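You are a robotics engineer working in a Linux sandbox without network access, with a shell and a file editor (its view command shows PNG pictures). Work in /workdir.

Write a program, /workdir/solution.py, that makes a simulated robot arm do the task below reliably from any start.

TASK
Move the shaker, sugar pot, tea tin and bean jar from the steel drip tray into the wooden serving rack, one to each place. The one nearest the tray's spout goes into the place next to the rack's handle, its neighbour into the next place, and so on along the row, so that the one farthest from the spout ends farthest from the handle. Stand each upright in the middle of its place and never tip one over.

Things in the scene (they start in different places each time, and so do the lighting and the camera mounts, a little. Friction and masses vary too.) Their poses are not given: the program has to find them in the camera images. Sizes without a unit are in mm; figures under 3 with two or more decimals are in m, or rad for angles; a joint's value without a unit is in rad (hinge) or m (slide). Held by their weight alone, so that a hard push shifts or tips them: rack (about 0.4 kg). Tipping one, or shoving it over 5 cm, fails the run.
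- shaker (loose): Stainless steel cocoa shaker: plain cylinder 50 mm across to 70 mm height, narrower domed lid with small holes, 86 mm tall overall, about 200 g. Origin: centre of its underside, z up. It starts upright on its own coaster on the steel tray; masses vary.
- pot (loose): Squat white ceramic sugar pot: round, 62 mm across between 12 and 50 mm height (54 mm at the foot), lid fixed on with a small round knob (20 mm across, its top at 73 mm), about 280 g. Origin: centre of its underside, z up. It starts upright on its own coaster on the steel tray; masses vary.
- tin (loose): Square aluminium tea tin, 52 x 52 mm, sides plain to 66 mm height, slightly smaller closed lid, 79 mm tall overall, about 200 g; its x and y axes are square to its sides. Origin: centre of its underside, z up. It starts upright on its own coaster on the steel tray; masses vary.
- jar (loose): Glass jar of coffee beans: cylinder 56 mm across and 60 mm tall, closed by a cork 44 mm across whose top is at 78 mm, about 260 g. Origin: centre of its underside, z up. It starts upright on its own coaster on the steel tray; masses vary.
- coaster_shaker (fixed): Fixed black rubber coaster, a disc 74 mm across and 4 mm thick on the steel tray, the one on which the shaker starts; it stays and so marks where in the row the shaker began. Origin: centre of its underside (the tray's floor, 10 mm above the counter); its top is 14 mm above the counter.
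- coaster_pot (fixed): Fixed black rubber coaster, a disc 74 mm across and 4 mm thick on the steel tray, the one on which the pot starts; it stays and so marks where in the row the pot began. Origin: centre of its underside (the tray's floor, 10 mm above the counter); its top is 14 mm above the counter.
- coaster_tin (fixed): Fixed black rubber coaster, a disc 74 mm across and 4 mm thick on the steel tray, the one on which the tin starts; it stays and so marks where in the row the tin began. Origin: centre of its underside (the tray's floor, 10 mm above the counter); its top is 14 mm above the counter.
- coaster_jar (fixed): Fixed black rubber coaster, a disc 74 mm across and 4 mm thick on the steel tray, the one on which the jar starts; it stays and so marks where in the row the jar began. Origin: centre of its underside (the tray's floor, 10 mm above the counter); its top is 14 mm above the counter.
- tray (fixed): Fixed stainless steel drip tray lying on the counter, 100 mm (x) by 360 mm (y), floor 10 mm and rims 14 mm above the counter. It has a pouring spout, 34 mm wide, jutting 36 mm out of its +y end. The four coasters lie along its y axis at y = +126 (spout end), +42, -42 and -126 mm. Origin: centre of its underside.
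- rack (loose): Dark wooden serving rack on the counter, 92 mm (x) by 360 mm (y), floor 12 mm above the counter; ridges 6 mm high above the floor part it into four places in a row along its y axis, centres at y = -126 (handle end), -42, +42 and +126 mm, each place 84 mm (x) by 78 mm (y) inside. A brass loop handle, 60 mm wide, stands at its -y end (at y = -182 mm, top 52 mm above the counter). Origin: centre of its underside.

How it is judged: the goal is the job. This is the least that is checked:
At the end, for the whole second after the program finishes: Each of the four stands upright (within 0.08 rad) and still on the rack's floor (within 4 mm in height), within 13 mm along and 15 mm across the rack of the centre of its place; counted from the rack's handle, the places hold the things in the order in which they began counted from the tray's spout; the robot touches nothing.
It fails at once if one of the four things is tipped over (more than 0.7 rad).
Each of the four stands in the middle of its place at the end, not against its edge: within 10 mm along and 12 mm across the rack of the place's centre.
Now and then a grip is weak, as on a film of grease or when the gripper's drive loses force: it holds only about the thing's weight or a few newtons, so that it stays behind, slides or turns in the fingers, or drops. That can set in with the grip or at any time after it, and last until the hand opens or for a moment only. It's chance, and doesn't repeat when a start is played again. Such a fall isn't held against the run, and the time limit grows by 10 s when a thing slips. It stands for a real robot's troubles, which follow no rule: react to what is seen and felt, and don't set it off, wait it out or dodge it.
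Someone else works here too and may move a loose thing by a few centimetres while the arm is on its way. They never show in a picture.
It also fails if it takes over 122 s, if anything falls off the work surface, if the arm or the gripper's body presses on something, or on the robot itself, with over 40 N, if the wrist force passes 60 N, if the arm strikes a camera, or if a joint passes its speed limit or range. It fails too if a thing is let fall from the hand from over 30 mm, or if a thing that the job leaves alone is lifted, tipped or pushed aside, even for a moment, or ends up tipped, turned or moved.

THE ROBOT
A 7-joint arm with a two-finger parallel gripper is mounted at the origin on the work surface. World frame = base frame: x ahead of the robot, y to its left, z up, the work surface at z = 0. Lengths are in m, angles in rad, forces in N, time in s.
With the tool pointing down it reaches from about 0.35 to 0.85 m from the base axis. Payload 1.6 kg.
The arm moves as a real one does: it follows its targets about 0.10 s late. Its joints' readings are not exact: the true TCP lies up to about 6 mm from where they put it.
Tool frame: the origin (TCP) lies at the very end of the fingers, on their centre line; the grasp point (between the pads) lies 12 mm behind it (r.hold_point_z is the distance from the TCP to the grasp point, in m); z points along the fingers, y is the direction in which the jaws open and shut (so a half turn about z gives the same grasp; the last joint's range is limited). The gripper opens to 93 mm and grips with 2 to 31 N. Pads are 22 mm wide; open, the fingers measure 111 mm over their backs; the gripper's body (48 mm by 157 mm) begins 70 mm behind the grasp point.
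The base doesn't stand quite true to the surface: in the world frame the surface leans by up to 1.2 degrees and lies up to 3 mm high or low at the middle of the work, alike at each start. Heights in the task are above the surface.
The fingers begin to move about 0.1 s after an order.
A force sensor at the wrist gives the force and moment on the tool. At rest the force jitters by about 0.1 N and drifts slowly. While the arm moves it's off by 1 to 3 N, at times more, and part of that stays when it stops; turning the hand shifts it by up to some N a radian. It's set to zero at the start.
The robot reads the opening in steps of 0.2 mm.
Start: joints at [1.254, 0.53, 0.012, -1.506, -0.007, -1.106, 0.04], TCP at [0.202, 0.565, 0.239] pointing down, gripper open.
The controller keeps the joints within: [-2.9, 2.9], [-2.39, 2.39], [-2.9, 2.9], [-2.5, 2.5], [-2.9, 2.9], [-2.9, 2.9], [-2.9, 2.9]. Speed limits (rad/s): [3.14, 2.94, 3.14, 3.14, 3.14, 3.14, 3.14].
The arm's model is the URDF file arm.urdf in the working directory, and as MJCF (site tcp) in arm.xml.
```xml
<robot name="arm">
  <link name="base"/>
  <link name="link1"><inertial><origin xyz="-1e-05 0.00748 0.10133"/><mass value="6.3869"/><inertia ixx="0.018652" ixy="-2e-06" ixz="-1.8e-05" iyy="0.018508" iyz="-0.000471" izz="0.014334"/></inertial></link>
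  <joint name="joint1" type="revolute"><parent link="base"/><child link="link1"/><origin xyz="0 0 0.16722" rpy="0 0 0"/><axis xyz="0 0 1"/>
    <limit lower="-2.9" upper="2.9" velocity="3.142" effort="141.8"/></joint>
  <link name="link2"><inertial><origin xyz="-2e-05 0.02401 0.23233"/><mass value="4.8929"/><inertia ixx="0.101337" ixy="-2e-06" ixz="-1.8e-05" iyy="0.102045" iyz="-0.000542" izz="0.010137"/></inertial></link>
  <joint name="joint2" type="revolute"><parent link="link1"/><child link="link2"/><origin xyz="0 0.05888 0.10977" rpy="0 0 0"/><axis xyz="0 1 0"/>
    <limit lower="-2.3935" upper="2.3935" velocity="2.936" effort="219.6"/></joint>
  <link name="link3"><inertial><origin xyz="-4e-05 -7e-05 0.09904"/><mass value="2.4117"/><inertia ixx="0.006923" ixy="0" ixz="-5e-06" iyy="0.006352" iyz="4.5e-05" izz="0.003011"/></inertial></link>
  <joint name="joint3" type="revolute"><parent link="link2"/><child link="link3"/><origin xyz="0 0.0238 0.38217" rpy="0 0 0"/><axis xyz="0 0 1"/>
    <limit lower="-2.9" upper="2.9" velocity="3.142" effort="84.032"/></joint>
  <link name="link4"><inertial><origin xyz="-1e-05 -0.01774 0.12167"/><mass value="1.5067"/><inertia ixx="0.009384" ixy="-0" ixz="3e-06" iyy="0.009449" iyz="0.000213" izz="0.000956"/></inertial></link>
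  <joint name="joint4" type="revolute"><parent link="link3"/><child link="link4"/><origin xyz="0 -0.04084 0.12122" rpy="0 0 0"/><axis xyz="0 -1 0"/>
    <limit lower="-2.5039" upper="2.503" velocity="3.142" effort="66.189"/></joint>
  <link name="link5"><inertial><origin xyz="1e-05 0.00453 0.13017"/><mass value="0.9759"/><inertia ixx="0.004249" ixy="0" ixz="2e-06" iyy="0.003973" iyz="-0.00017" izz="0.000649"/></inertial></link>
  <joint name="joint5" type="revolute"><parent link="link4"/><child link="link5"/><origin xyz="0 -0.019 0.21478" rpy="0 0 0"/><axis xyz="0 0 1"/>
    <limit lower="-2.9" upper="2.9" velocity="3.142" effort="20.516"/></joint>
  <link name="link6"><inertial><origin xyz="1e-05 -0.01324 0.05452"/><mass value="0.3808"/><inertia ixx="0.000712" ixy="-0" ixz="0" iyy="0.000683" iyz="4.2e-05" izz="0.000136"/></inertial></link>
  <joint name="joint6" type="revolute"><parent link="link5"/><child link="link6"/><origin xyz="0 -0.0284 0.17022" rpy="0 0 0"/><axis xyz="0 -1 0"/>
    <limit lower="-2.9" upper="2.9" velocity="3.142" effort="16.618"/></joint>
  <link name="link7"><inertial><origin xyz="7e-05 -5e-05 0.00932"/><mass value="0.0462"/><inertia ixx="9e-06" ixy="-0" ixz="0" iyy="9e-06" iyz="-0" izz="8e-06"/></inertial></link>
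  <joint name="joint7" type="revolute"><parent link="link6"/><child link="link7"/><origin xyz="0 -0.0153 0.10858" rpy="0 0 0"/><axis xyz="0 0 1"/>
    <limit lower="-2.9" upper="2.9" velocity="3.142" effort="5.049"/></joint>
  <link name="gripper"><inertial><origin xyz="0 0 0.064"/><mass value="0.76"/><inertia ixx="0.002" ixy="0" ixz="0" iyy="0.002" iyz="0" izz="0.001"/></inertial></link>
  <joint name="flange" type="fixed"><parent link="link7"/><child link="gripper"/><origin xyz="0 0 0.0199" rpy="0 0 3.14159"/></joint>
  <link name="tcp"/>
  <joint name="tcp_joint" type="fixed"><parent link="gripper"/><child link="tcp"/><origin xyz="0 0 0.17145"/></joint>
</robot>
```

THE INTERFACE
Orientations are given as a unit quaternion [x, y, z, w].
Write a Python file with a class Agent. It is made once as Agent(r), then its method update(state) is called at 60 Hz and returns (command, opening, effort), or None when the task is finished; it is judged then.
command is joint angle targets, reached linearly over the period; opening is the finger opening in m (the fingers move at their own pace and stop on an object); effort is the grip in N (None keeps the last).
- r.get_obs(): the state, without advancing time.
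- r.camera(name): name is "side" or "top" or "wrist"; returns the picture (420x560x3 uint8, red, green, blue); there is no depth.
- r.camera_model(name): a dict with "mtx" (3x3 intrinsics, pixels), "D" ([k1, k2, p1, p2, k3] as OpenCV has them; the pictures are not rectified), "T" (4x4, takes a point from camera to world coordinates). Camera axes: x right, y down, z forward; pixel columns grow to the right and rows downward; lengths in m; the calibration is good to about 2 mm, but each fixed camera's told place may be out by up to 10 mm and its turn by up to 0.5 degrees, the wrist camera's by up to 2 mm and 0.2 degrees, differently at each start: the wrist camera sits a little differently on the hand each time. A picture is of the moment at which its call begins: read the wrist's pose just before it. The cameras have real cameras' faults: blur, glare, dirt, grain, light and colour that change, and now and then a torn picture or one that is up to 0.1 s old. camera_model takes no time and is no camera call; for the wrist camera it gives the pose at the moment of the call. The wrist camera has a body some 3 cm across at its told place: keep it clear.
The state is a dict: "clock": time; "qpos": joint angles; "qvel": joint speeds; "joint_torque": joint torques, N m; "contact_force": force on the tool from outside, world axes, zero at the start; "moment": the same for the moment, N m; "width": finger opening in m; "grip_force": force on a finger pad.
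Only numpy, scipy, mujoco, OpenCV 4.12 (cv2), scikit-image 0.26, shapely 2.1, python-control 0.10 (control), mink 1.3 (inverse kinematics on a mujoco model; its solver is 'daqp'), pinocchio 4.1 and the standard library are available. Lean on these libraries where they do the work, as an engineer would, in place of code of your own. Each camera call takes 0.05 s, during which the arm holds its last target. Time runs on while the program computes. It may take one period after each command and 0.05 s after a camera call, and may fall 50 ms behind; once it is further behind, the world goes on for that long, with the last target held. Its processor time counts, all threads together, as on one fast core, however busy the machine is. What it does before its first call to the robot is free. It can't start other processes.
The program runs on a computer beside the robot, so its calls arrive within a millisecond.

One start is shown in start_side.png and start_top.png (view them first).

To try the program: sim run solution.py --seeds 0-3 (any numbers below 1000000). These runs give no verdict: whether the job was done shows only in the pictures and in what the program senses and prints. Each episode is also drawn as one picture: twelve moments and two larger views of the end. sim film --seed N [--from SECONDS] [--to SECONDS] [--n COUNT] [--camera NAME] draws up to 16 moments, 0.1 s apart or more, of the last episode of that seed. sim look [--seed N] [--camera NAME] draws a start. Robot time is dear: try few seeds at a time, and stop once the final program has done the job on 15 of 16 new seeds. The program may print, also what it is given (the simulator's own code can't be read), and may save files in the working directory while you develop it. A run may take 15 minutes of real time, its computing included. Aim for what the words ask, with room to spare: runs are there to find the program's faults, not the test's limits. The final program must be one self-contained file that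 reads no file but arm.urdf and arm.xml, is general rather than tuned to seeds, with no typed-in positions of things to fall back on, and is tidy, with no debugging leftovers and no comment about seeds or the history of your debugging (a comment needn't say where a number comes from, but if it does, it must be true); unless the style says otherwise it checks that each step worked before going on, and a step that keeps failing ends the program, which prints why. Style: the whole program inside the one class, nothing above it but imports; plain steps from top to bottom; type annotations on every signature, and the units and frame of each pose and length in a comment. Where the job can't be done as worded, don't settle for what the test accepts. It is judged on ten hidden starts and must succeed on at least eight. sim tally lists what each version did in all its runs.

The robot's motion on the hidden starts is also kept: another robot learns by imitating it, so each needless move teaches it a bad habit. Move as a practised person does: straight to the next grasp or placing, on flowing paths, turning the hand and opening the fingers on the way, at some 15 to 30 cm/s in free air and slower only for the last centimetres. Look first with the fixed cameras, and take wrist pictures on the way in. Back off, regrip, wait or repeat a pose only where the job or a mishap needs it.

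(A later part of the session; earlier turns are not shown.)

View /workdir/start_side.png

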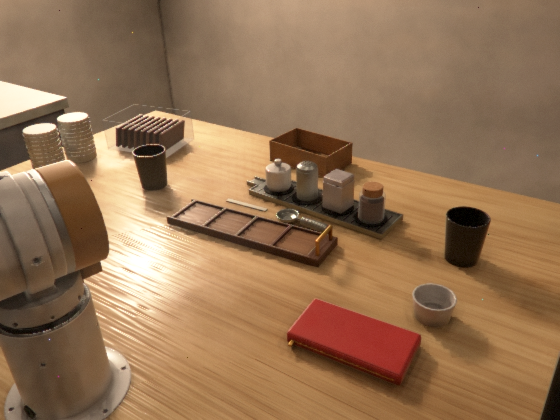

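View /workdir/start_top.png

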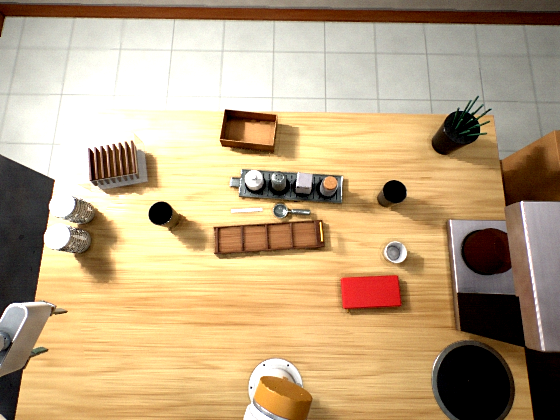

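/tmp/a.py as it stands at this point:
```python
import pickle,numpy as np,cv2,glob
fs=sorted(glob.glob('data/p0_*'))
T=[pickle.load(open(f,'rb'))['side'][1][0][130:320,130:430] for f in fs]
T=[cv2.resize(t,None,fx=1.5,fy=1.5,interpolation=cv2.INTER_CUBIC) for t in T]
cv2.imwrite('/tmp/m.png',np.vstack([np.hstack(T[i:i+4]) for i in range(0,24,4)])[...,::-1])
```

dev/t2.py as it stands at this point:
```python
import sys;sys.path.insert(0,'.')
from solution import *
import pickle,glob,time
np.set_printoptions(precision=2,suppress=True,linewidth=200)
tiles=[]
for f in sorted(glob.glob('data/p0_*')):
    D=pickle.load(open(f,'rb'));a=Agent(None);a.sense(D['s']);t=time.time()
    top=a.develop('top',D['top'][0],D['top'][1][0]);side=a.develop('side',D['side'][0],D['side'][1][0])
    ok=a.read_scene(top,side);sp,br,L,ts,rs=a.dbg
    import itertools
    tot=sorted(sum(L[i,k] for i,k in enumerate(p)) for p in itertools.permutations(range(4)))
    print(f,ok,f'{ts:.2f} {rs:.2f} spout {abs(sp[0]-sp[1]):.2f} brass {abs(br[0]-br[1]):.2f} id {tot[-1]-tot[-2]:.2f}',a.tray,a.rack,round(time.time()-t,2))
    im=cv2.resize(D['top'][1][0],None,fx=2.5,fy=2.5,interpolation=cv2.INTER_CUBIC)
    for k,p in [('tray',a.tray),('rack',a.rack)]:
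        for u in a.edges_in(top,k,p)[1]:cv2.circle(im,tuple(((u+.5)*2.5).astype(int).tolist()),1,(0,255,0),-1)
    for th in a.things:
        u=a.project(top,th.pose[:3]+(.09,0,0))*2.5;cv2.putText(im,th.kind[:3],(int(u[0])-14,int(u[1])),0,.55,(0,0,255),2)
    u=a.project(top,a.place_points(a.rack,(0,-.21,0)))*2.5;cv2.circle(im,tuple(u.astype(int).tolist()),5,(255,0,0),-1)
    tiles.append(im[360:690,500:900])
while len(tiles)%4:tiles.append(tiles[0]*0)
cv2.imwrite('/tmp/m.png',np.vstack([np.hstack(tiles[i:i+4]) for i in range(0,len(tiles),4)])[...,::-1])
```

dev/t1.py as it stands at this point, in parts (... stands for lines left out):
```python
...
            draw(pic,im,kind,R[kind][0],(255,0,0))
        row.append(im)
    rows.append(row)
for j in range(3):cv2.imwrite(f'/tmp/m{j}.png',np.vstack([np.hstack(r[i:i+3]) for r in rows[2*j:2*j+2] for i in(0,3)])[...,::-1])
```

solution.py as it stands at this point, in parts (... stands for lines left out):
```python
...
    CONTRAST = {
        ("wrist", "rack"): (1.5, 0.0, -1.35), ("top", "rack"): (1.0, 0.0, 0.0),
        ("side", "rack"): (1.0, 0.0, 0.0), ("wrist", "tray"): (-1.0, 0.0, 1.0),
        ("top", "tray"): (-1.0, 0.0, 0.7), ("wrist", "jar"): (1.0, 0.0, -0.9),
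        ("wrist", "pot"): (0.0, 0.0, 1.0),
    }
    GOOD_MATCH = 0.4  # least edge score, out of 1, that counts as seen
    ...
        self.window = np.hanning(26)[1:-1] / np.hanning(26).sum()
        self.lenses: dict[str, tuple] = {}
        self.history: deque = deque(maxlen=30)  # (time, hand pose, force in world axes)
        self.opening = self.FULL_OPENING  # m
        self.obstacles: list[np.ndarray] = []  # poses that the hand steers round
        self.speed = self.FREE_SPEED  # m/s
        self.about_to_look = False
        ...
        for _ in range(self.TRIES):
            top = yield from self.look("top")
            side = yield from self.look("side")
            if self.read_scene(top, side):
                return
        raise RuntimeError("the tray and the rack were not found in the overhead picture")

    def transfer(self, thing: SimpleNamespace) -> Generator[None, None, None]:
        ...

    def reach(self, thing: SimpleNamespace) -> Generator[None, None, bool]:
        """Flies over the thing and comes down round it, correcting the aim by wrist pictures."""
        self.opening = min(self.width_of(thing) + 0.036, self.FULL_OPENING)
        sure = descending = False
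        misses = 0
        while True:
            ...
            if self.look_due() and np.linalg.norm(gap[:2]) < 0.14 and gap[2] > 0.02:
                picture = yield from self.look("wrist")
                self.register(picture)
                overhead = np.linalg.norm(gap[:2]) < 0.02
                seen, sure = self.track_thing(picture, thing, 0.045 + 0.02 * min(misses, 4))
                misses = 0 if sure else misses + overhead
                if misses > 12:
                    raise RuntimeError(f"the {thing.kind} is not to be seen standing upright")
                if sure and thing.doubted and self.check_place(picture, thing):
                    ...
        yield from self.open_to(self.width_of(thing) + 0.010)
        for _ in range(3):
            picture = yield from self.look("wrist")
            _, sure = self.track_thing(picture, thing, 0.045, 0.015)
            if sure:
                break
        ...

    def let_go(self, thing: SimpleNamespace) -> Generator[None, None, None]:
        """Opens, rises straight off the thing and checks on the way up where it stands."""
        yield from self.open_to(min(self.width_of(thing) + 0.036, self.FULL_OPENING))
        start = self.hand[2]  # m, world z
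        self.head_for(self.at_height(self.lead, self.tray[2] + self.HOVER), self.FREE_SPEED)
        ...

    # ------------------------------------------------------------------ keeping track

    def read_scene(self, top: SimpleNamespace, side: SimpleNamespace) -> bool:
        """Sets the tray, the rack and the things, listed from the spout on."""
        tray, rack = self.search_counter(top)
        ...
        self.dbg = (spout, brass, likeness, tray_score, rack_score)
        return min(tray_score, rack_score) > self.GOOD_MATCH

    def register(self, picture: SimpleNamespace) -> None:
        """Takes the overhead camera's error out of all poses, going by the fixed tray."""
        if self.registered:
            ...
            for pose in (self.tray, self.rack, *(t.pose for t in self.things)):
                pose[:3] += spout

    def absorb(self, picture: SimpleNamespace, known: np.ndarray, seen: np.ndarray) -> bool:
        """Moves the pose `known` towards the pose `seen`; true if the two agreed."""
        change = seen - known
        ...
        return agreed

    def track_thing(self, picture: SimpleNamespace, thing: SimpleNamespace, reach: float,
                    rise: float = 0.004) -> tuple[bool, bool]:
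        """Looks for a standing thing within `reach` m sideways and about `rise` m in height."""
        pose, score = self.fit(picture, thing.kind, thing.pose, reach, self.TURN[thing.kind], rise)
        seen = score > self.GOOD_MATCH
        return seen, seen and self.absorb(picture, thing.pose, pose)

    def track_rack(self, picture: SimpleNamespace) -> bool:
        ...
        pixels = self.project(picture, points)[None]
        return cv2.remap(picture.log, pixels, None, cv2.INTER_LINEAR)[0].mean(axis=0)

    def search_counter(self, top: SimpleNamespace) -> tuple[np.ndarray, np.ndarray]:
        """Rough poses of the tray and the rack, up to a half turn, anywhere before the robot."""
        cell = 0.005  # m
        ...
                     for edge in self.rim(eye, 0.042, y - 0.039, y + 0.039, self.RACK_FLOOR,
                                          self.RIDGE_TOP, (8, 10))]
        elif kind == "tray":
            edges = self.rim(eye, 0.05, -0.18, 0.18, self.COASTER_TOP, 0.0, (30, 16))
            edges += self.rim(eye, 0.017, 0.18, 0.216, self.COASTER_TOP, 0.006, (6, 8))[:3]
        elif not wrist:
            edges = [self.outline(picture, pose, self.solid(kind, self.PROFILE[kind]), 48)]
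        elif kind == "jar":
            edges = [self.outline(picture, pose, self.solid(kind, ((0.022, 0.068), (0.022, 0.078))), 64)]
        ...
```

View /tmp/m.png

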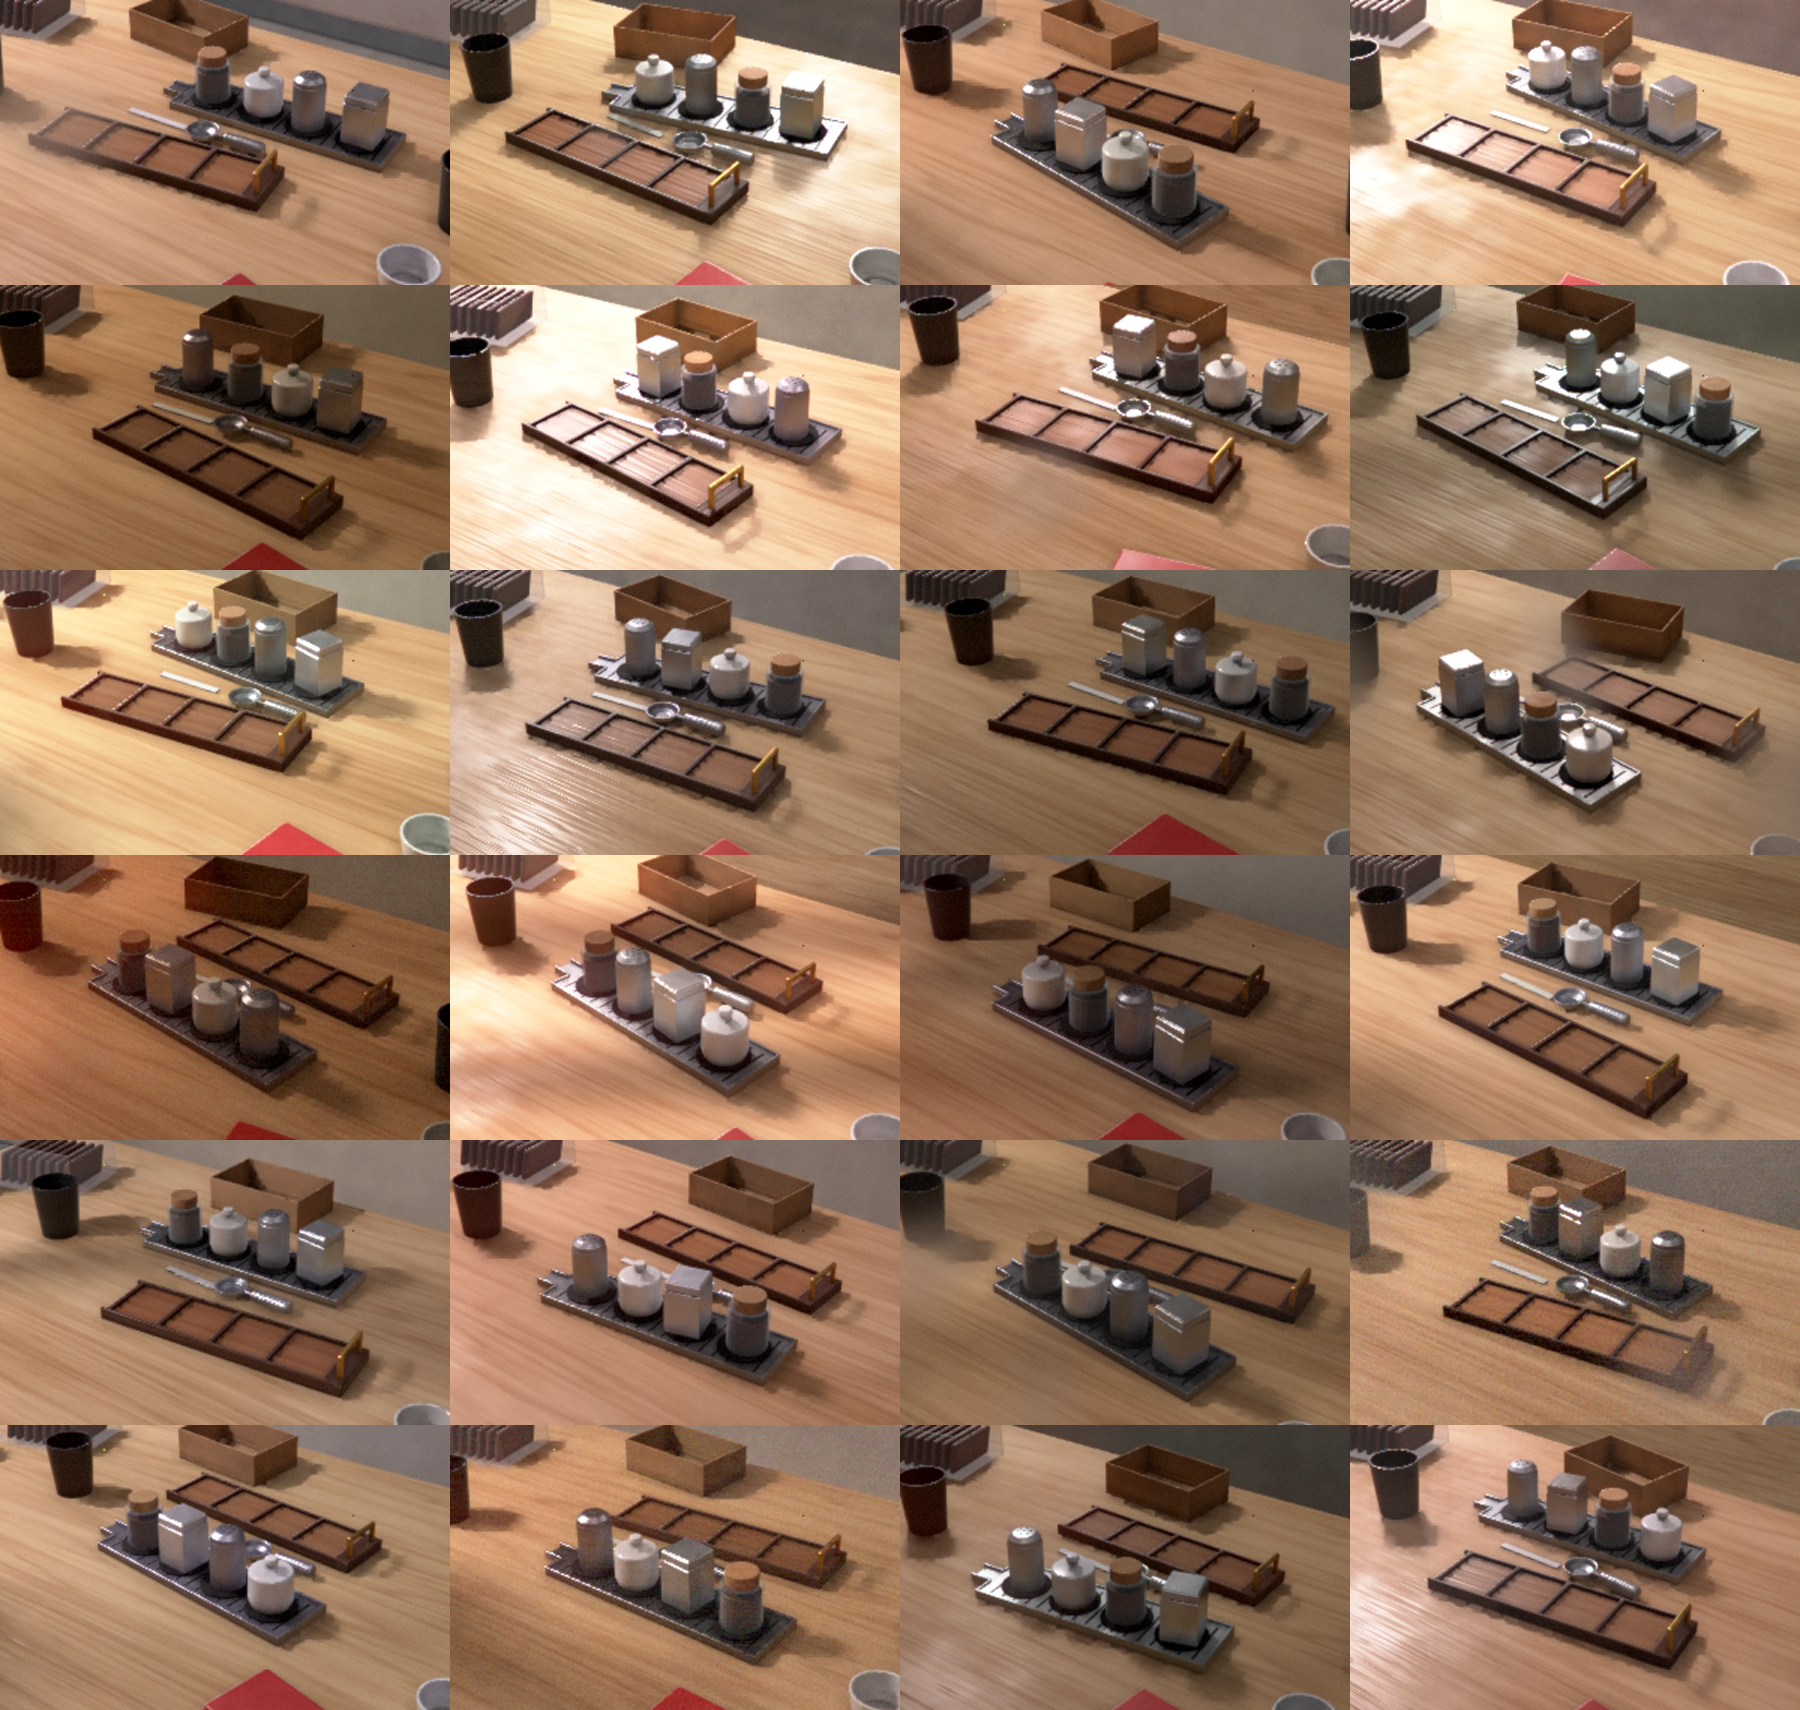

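```bash
cd /workdir; cat > /tmp/ed.py <<'E'
import re
s=open('solution.py').read()
def between(a,b,new):
    global s
    i=s.index(a);j=s.index(b,i);s=s[:i]+new+s[j:]
between('    def read_scene','    def register','''    def read_scene(self, pictures: Sequence[SimpleNamespace]) -> bool:
        """Sets the tray, the rack and the things, listed from the spout on."""
        rough_tray, rough_rack = self.search_counter(pictures)
        readings, spout, handle = [], 0.0, 0.0
        for picture in pictures:
            tray, tray_score = self.fit(picture, "tray", rough_tray, 0.04, 0.066, 0.0)
            rack, rack_score = self.fit(picture, "rack", rough_rack, 0.04, 0.066, 0.0)
            readings.append((min(tray_score, rack_score), tray, rack))
            for end in (1, -1):  # the spout is greyer than the counter, the handle yellower
                patch = self.ring(0.008, 0.010, 8)[0] + (0.0, 0.198 * end, 0.0)  # m, own frame
                greyness = self.colour(picture, self.place_points(tray, patch)) @ (-1.0, 0.0, 0.8)
                bars = [self.line((-0.025, y * end, 0.049), (0.025, y * end, 0.049), 8)[0]
                        for y in np.linspace(-0.188, -0.176, 5)]  # m, own frame
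                yellowness = max(self.colour(picture, self.place_points(rack, bar)) @ (0.5, 0.5, -1.0)
                                 for bar in bars)
                spout += end * tray_score * greyness
                handle += end * rack_score * yellowness
        score, self.tray, self.rack = max(readings, key=lambda reading: reading[0])
        self.tray[3] += np.pi * (spout < 0)
        self.rack[3] += np.pi * (handle < 0)
        self.registered = False
        # Each thing counts as the widest kind until the wrist camera has told what it is.
        self.things = [SimpleNamespace(pose=self.compose(self.tray, (0.0, -y, self.COASTER_TOP, 0.0)),
                                       place=y, kind="pot", known=False, placed=False, doubted=False,
                                       likeness=dict.fromkeys(self.PROFILE, 0.0)) for y in self.ROW]
        self.dbg = (spout, handle, readings)
        return score > self.GOOD_MATCH

''')
between('    def search_counter','    def fit','''    def search_counter(self, pictures: Sequence[SimpleNamespace]) -> tuple[np.ndarray, np.ndarray]:
        """Rough poses of the tray and the rack, up to a half turn, anywhere before the robot."""
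        cell, half = 0.006, 35  # m, and cells from a pattern's middle to its border
        xs, ys = np.arange(0.12, 1.02, cell), np.arange(-0.6, 0.6, cell)  # m, world frame
        ground = np.stack(np.broadcast_arrays(xs[:, None], ys, self.COASTER_TOP), axis=-1)
        plans = [cv2.remap(picture.log, self.project(picture, ground), None, cv2.INTER_LINEAR, None,
                           cv2.BORDER_REPLICATE) for picture in pictures]
        span = np.arange(-half, half + 1) * cell  # m
        patch = np.stack(np.broadcast_arrays(span[:, None], span, 0.0), axis=-1)
        slack = np.ones((5, 5))  # cells: the cameras do not quite agree
        best = {"tray": (-np.inf, np.zeros(4)), "rack": (-np.inf, np.zeros(4))}
        for yaw in np.radians(np.arange(-90, 90, 6)):
            x, y, _ = np.abs(patch @ self.rotation(yaw)).transpose(2, 0, 1)  # m, own frame
            frame = np.float32((x < 0.066) & (y < 0.2))
            floors = (x < 0.040) & (abs(y % 0.084 - 0.042) < 0.037) & (y < 0.165)
            patterns = {"tray": 1.0 * ((x < 0.05) & (y < 0.18)),
                        "rack": 0.7 * floors - 1.0 * ((x < 0.048) & (y < 0.182))}
            for kind, pattern in patterns.items():
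                pattern = np.float32(pattern - pattern[frame > 0].mean()) * frame
                total = 0.0
                for picture, plan in zip(pictures, plans):
                    layer = plan @ np.float32(self.CONTRAST[picture.camera, kind])
                    mean, square = (cv2.matchTemplate(a, frame / frame.sum(), cv2.TM_CCORR)
                                    for a in (layer, layer * layer))
                    match = cv2.matchTemplate(layer, pattern / np.linalg.norm(pattern), cv2.TM_CCORR)
                    match /= np.sqrt((np.maximum(square - mean**2, 0.0) + 0.01) * frame.sum())
                    total = total + cv2.dilate(match, slack) + 0.2 * match
                _, score, _, (column, row) = cv2.minMaxLoc(total)
                if score > best[kind][0]:
                    best[kind] = score, np.array([xs[row + half], ys[column + half], 0.0, yaw])
        return best["tray"][1], best["rack"][1]

''')
s=s.replace('self.read_scene(top, side)','self.read_scene((top, side))').replace('were not found in the overhead picture','were not found by the fixed cameras')
s=s.replace('''("top", "tray"): (-1.0, 0.0, 0.7), ("wrist", "jar"): (1.0, 0.0, -0.9),
        ("wrist", "pot"): (0.0, 0.0, 1.0),''','''("top", "tray"): (-1.0, 0.0, 0.6), ("side", "tray"): (-1.0, 0.0, 0.7),
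        ("wrist", "jar"): (1.0, 0.0, -0.9), ("wrist", "pot"): (0.0, 0.0, 1.0),''')
s=s.replace('''            edges += self.rim(eye, 0.017, 0.18, 0.216, self.COASTER_TOP, 0.006, (6, 8))[:3]
''','''            if wrist:
                edges += self.rim(eye, 0.017, 0.18, 0.216, self.COASTER_TOP, 0.006, (6, 8))[:3]
''').replace("self.COASTER_TOP, 0.0, (30, 16))","self.COASTER_TOP, 0.007, (30, 16))")
s=s.replace('''    def absorb(''','''    def identify(self, picture: SimpleNamespace, thing: SimpleNamespace) -> Generator[None, None, None]:
        """Tries the kinds that are still unclaimed on the thing, until one clearly fits best."""
        kinds = [k for k in self.PROFILE if not any(t.known and t.kind == k for t in self.things)]
        for kind in kinds if len(kinds) > 1 else ():
            _, score = self.fit(picture, kind, thing.pose, 0.04, self.TURN[kind], 0.004)
            thing.likeness[kind] += max(score - self.GOOD_MATCH, 0.0)
            yield
        thing.kind, *rivals = sorted(kinds, key=thing.likeness.get, reverse=True)
        thing.known = all(thing.likeness[thing.kind] > thing.likeness[k] + 0.2 for k in rivals)

    def absorb(''')
s=s.replace('''                overhead = np.linalg.norm(gap[:2]) < 0.02
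                seen, sure = self.track_thing(picture, thing, 0.045 + 0.02 * min(misses, 4))
                misses = 0 if sure else misses + overhead
''','''                if not thing.known:
                    yield from self.identify(picture, thing)
                sure = thing.known and self.track_thing(picture, thing, 0.045 + 0.005 * misses)
                misses = 0 if sure else misses + (np.linalg.norm(gap[:2]) < 0.02)
''')
s=s.replace("_, sure = self.track_thing","sure = self.track_thing").replace("rise: float = 0.004) -> tuple[bool, bool]:","rise: float = 0.004) -> bool:")
s=s.replace('''        seen = score > self.GOOD_MATCH
        return seen, seen and self.absorb(picture, thing.pose, pose)''','''        return score > self.GOOD_MATCH and self.absorb(picture, thing.pose, pose)''')
s=s.replace('''        self.opening = min(self.width_of(thing) + 0.036, self.FULL_OPENING)
        sure = descending''','''        self.opening = self.FULL_OPENING
        sure = descending''').replace("self.open_to(min(self.width_of(thing) + 0.036, self.FULL_OPENING))","self.open_to(self.FULL_OPENING)")
open('solution.py','w').write(s)
E
python /tmp/ed.py
cat > dev/t2.py <<'E'
import sys;sys.path.insert(0,'.')
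from solution import *
import pickle,glob,time
np.set_printoptions(precision=3,suppress=True,linewidth=200)
for f in sorted(glob.glob('data/p0_*')):
    D=pickle.load(open(f,'rb'));a=Agent(None);a.sense(D['s']);t=time.time()
    P=[a.develop(n,D[n][0],D[n][1][0]) for n in('top','side')]
    sc=[];fit=a.fit
    def F(*x,**k):
        r=fit(*x,**k);sc.append(r[1]);return r
    a.fit=F
    ok=a.read_scene(P);sp,br,R=a.dbg
    print(f[8:],ok,np.round(sc,2),f'spout {sp:.2f} brass {br:.2f}',a.tray,a.rack,((R[1][1]-R[0][1])*1000).astype(int),((R[1][2]-R[0][2])*1000).astype(int),round(time.time()-t,2))
E
python dev/t2.py
cat > dev/t1.py <<'E'
import sys;sys.path.insert(0,'.')
from solution import *
import pickle,glob,time
np.set_printoptions(precision=1,suppress=True,linewidth=200)
rows=[]
def draw(a,pic,im,kind,pose,col):
    for p in a.edges_in(pic,kind,pose)[1].clip(-999,999):cv2.circle(im,(int(p[0]*16),int(p[1]*16)),12,col,-1,cv2.LINE_AA,4)
for f in sorted(glob.glob('data/p1_*')):
    D=pickle.load(open(f,'rb'));a=Agent(None);a.sense(D['pics'][0][4]);print(f)
    a.read_scene([a.develop(p[0],p[2],p[3]) for p in D['pics'][:2]]);row=[]
    for j,(n,tag,cm,img,o) in enumerate([p for p in D['pics'] if p[0]=='wrist' and p[1]!='mv']):
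        a.sense(o);t=time.time();pic=a.develop(n,cm,img);t1=time.time()
        k=tag[:4];p,sc=a.fit(pic,k,getattr(a,k),.045,.1,.005);print(tag,p*1000,round(sc,2),round(t1-t,3),round(time.time()-t1,3))
        im=(np.exp(pic.log)-15).clip(0,255).astype('u1');im[pic.clear==0]//=2;draw(a,pic,im,k,p,(0,255,0))
        if k=='tray':
            R={};t=time.time()
            for kind in a.PROFILE:
                R[kind]=a.fit(pic,kind,a.compose(p,(0,float(tag[4:]),.014,0)),.04,a.TURN[kind],.004)
            kind=max(R,key=lambda k:R[k][1]);print('     ',kind,a.relative(p,R[kind][0])*1000,{k:round(r[1],2) for k,r in R.items()},round(time.time()-t,3))
            draw(a,pic,im,kind,R[kind][0],(255,0,0))
        row.append(im)
    rows.append(row)
for j in range(3):cv2.imwrite(f'/tmp/m{j}.png',np.vstack([np.hstack(r[i:i+3]) for r in rows[2*j:2*j+2] for i in(0,3)])[...,::-1])
E
python dev/t1.py
```

View /tmp/m2.png

```text
0.pkl True [0.9  0.93 0.59 0.86] spout 0.97 brass 0.78 [ 0.674 -0.054  0.     0.058] [ 0.48   0.055 -0.     0.128] [14 15  0  4] [ 2 11  0  3] 0.24
1.pkl True [0.83 0.89 0.45 0.83] spout 0.36 brass 0.62 [ 0.65   0.006 -0.     0.137] [ 0.46   0.068 -0.    -0.029] [  2 -25   0  -5] [  0 -28   0   9] 0.23
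2.pkl True [0.9  0.82 0.49 0.78] spout 0.72 brass 0.84 [ 0.479 -0.027  0.    -0.151] [ 0.672  0.048 -0.     0.064] [-4  1  0  1] [-25 -10   0   7] 0.22
20951.pkl False [0.49 0.28 0.43 0.34] spout 0.27 brass -0.00 [ 0.685  0.011  0.    -0.16 ] [0.655 0.035 0.    2.985] [ 14  -1   0 -29] [ -32   13    0 3120] 0.22
3.pkl True [0.93 0.65 0.53 0.87] spout 0.69 brass 0.82 [ 0.658 -0.015 -0.     0.024] [ 0.465 -0.042 -0.    -0.106] [ 6 10  0 22] [-3  7  0 18] 0.22
44688.pkl True [0.81 0.91 0.46 0.88] spout 0.36 brass 1.02 [ 0.654 -0.013 -0.    -0.067] [ 0.473  0.035 -0.    -0.141] [16  7  0  8] [4 7 0 6] 0.22
44902.pkl True [0.85 0.95 0.5  0.89] spout 0.62 brass 1.02 [ 0.658 -0.065  0.    -0.055] [ 0.464 -0.016 -0.     0.103] [24 12  0 18] [15  8  0 15] 0.21
45428.pkl True [0.87 0.92 0.42 0.8 ] spout 0.56 brass 0.95 [ 0.659 -0.027  0.    -0.093] [ 0.465  0.058 -0.    -0.117] [ -2 -13   0  33] [-7  5  0 15] 0.23
45590.pkl True [0.91 0.78 0.54 0.87] spout 0.67 brass 0.72 [ 0.658  0.044 -0.    -0.075] [ 0.472  0.042 -0.     0.105] [ 0 17  0 61] [-4 12  0  6] 0.22
5226.pkl True [0.85 0.93 0.54 0.89] spout 0.45 brass 1.11 [0.661 0.015 0.    0.122] [ 0.471 -0.01  -0.     0.08 ] [ 10  -3   0 -37] [-2 -8  0  0] 0.21
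5381.pkl True [0.88 0.92 0.55 0.9 ] spout 0.55 brass 1.07 [ 0.66  -0.06   0.     0.016] [ 0.466 -0.015  0.     0.148] [ 4 12  0 87] [ 0  6  0 14] 0.22
55843.pkl True [0.87 0.96 0.45 0.8 ] spout 0.49 brass 0.88 [ 0.474  0.042  0.    -0.136] [ 0.661 -0.039 -0.    -0.043] [-3 -1  0 -3] [-12  -8   0   1] 0.21
56639.pkl True [0.9  0.93 0.5  0.86] spout 0.82 brass 0.88 [ 0.471  0.002 -0.    -0.134] [ 0.653 -0.018 -0.    -0.103] [ 4  1  0 27] [-5 -4  0 13] 0.2
57715.pkl True [0.3  0.66 0.5  0.85] spout 0.15 brass 0.74 [ 0.481  0.013 -0.    -0.123] [ 0.665  0.059  0.    -0.098] [11 17  0 32] [20 10  0 11] 0.21
57806.pkl True [0.87 0.91 0.48 0.87] spout 0.64 brass 1.04 [ 0.469 -0.04   0.    -0.049] [ 0.663  0.036 -0.     0.105] [ 8 19  0 -4] [13 12  0  8] 0.21
58061.pkl True [0.89 0.83 0.55 0.85] spout 1.08 brass 0.66 [ 0.67   0.022  0.    -0.011] [ 0.467 -0.027 -0.    -0.062] [-16  -1   0  13] [-7 -7  0 16] 0.22
605.pkl True [0.92 0.77 0.56 0.89] spout 0.75 brass 0.89 [0.66  0.054 0.    0.044] [ 0.466 -0.041 -0.     0.106] [13  9  0  0] [ 2  5  0 -1] 0.22
61977.pkl True [0.9  0.94 0.51 0.89] spout 1.00 brass 1.01 [ 0.473 -0.004 -0.     0.106] [ 0.667  0.038 -0.    -0.005] [ 9  2  0 13] [ 0 -2  0  5] 0.2
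61997.pkl True [0.9  0.94 0.53 0.89] spout 0.83 brass 0.74 [ 0.477 -0.034 -0.    -0.112] [ 0.66  -0.046 -0.     0.099] [-2 17  0 11] [ 0 12  0  1] 0.2
67206.pkl True [0.88 0.95 0.53 0.86] spout 0.57 brass 0.44 [ 0.666  0.032  0.    -0.147] [ 0.484 -0.039 -0.     0.095] [-14 -13   0 -11] [-25 -19   0  11] 0.19
70047.pkl True [0.91 0.94 0.52 0.88] spout 0.78 brass 0.90 [ 0.473  0.01   0.    -0.125] [ 0.663  0.033 -0.    -0.092] [-17  11   0  21] [-22   1   0  25] 0.19
73882.pkl True [0.92 0.82 0.51 0.84] spout 0.65 brass 0.70 [ 0.465 -0.032 -0.    -0.041] [ 0.646 -0.008 -0.     0.036] [18  0  0 21] [ 5 -6  0 14] 0.23
76311.pkl True [0.91 0.92 0.48 0.8 ] spout 0.63 brass 1.23 [ 0.471 -0.011  0.     0.101] [ 0.663  0.01  -0.    -0.032] [-5 -1  0 10] [-18  -8   0  11] 0.21
83790.pkl True [0.61 0.9  0.52 0.91] spout 0.31 brass 0.77 [0.675 0.053 0.    0.08 ] [ 0.485 -0.023 -0.     0.123] [-13   6   0 -12] [-23   0   0   7] 0.2
data/p1_29627.pkl
tray0.126 [653.5 -12.5  -2.2  28.7] 0.92 0.007 0.023
      shaker [  1.3 127.6  11.8 105.7] {'shaker': 0.72, 'pot': 0.34, 'tin': 0.46, 'jar': 0.35} 0.046
tray0.042 [652.4 -14.5  -1.7  30.1] 0.96 0.005 0.025
      jar [ 2.2 42.6 15.1  0. ] {'shaker': 0.23, 'pot': 0.44, 'tin': 0.43, 'jar': 0.93} 0.048
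tray-0.042 [651.4 -16.6  -0.8  30.8] 0.96 0.006 0.023
      pot [ -0.1 -40.   13.3   0. ] {'shaker': 0.28, 'pot': 0.9, 'tin': 0.58, 'jar': 0.38} 0.042
tray-0.126 [650.3 -18.8   1.   33.6] 0.89 0.005 0.018
      tin [   0.5 -116.    11.7   96.1] {'shaker': 0.16, 'pot': 0.47, 'tin': 0.69, 'jar': 0.31} 0.038
rack-0.126 [ 444.8  -14.7    0.6 -100. ] 0.84 0.005 0.024
rack0.042 [447.1 -13.2   2.8 -98.8] 0.79 0.005 0.027
data/p1_44688.pkl
tray0.126 [653.  -16.7   0.5 -58.5] 0.85 0.007 0.024
      tin [ -0.6 126.2  10.7 -45.6] {'shaker': 0.21, 'pot': 0.61, 'tin': 0.85, 'jar': 0.22} 0.049
tray0.042 [652.3 -13.2   0.7 -55.9] 0.95 0.006 0.024
      jar [-1.2 40.9 10.7 -0. ] {'shaker': 0.29, 'pot': 0.5, 'tin': 0.43, 'jar': 0.95} 0.049
tray-0.042 [651.  -15.1   1.4 -58.3] 0.96 0.006 0.025
      pot [  2.8 -45.   13.8   0. ] {'shaker': 0.3, 'pot': 0.88, 'tin': 0.57, 'jar': 0.38} 0.053
tray-0.126 [649.8 -15.9   2.2 -55.7] 0.95 0.005 0.022
      shaker [  -0.7 -122.3    9.8 -199.1] {'shaker': 0.71, 'pot': 0.4, 'tin': 0.49, 'jar': 0.33} 0.051
rack-0.126 [ 471.    34.    -1.3 -129.5] 0.89 0.006 0.031
rack0.042 [ 474.1   33.1   -2.7 -124.5] 0.87 0.005 0.035
data/p1_51662.pkl
tray0.126 [660.2 -60.5  -1.5  59.6] 0.9 0.006 0.018
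      jar [  2.4 131.2  16.4   0. ] {'shaker': 0.25, 'pot': 0.39, 'tin': 0.44, 'jar': 0.96} 0.039
tray0.042 [658.9 -52.4  -1.6  60.6] 0.95 0.005 0.022
      pot [ 4.4 30.4 12.9  0. ] {'shaker': 0.28, 'pot': 0.92, 'tin': 0.5, 'jar': 0.33} 0.039
tray-0.042 [658.2 -54.4  -0.9  58.5] 0.95 0.005 0.019
      shaker [ -0.3 -47.   12.7 170.5] {'shaker': 0.71, 'pot': 0.45, 'tin': 0.39, 'jar': 0.36} 0.041
tray-0.126 [658.9 -78.   -0.1  58.1] 0.91 0.006 0.018
      tin [   5.  -109.3   13.2   -3.5] {'shaker': 0.17, 'pot': 0.5, 'tin': 0.59, 'jar': 0.26} 0.038
rack-0.126 [483.4  40.8  -0.8 132.6] 0.92 0.006 0.03
rack0.042 [486.4  38.7  -2.1 137.5] 0.92 0.007 0.034
data/p1_54000.pkl
tray0.126 [ 471.4  -32.4    4.3 -138. ] 0.89 0.007 0.028
      shaker [  5.3 130.8  11.5  62.3] {'shaker': 0.72, 'pot': 0.43, 'tin': 0.54, 'jar': 0.33} 0.05
tray0.042 [ 471.2  -23.4    3.9 -139.9] 0.96 0.005 0.024
      pot [-4.7 25.  17.1 -0. ] {'shaker': 0.16, 'pot': 0.59, 'tin': 0.59, 'jar': 0.2} 0.051
tray-0.042 [ 468.9  -29.4    5.4 -138.6] 0.97 0.005 0.025
      pot [  1.4 -42.4  13.7   0. ] {'shaker': 0.26, 'pot': 0.79, 'tin': 0.51, 'jar': 0.35} 0.045
tray-0.126 [ 467.6  -31.4    6.1 -141.1] 0.79 0.005 0.025
      jar [   4.7 -123.7    9.8    0. ] {'shaker': 0.24, 'pot': 0.39, 'tin': 0.44, 'jar': 0.78} 0.046
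rack-0.126 [661.3  43.    1.1  76.6] 0.93 0.005 0.03
rack0.042 [663.   41.8  -2.5  73.8] 0.92 0.006 0.032
data/p1_56639.pkl
tray0.126 [ 476.7   -1.7   -0.7 -116.2] 0.88 0.006 0.02
      jar [ -0.3 127.4  17.9   0. ] {'shaker': 0.27, 'pot': 0.37, 'tin': 0.45, 'jar': 0.96} 0.041
tray0.042 [ 475.4    2.4    0.1 -116.5] 0.97 0.007 0.021
      tin [ 0.1 43.8 13.7 70.5] {'shaker': 0.18, 'pot': 0.56, 'tin': 0.67, 'jar': 0.26} 0.044
tray-0.042 [ 473.7    2.6    1.8 -113.5] 0.97 0.005 0.023
      pot [  0.5 -43.9  10.4   0. ] {'shaker': 0.32, 'pot': 0.9, 'tin': 0.59, 'jar': 0.41} 0.05
tray-0.126 [ 471.7   -1.2    2.7 -114. ] 0.95 0.005 0.019
      shaker [   1.1 -120.8   11.3 -115.5] {'shaker': 0.71, 'pot': 0.4, 'tin': 0.39, 'jar': 0.44} 0.04
rack-0.126 [657.6 -19.   -1.2 -86.2] 0.92 0.004 0.023
rack0.042 [660.6 -20.8  -1.1 -89.6] 0.9 0.005 0.025
data/p1_93690.pkl
tray0.126 [653.7 -15.5   0.8 122.1] 0.82 0.007 0.021
      pot [  0.9 125.1  15.9  -0. ] {'shaker': 0.32, 'pot': 0.83, 'tin': 0.56, 'jar': 0.34} 0.042
tray0.042 [650.6   8.2   3.9 138.5] 0.95 0.005 0.022
      shaker [  2.1  19.1  11.1 183.5] {'shaker': 0.51, 'pot': 0.35, 'tin': 0.47, 'jar': 0.26} 0.04
tray-0.042 [650.    6.1   3.3 136.3] 0.96 0.005 0.022
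      jar [  2.1 -62.1  14.9   0. ] {'shaker': 0.28, 'pot': 0.58, 'tin': 0.55, 'jar': 0.97} 0.038
tray-0.126 [653.9 -27.7   3.3 140.2] 0.9 0.004 0.017
      tin [   6.2 -108.     8.3    8.2] {'shaker': 0.16, 'pot': 0.2, 'tin': 0.7, 'jar': 0.32} 0.04
rack-0.126 [465.1  50.4   0.4 -37. ] 0.93 0.006 0.029
rack0.042 [465.9  49.3  -0.9 -26.6] 0.92 0.005 0.032
```

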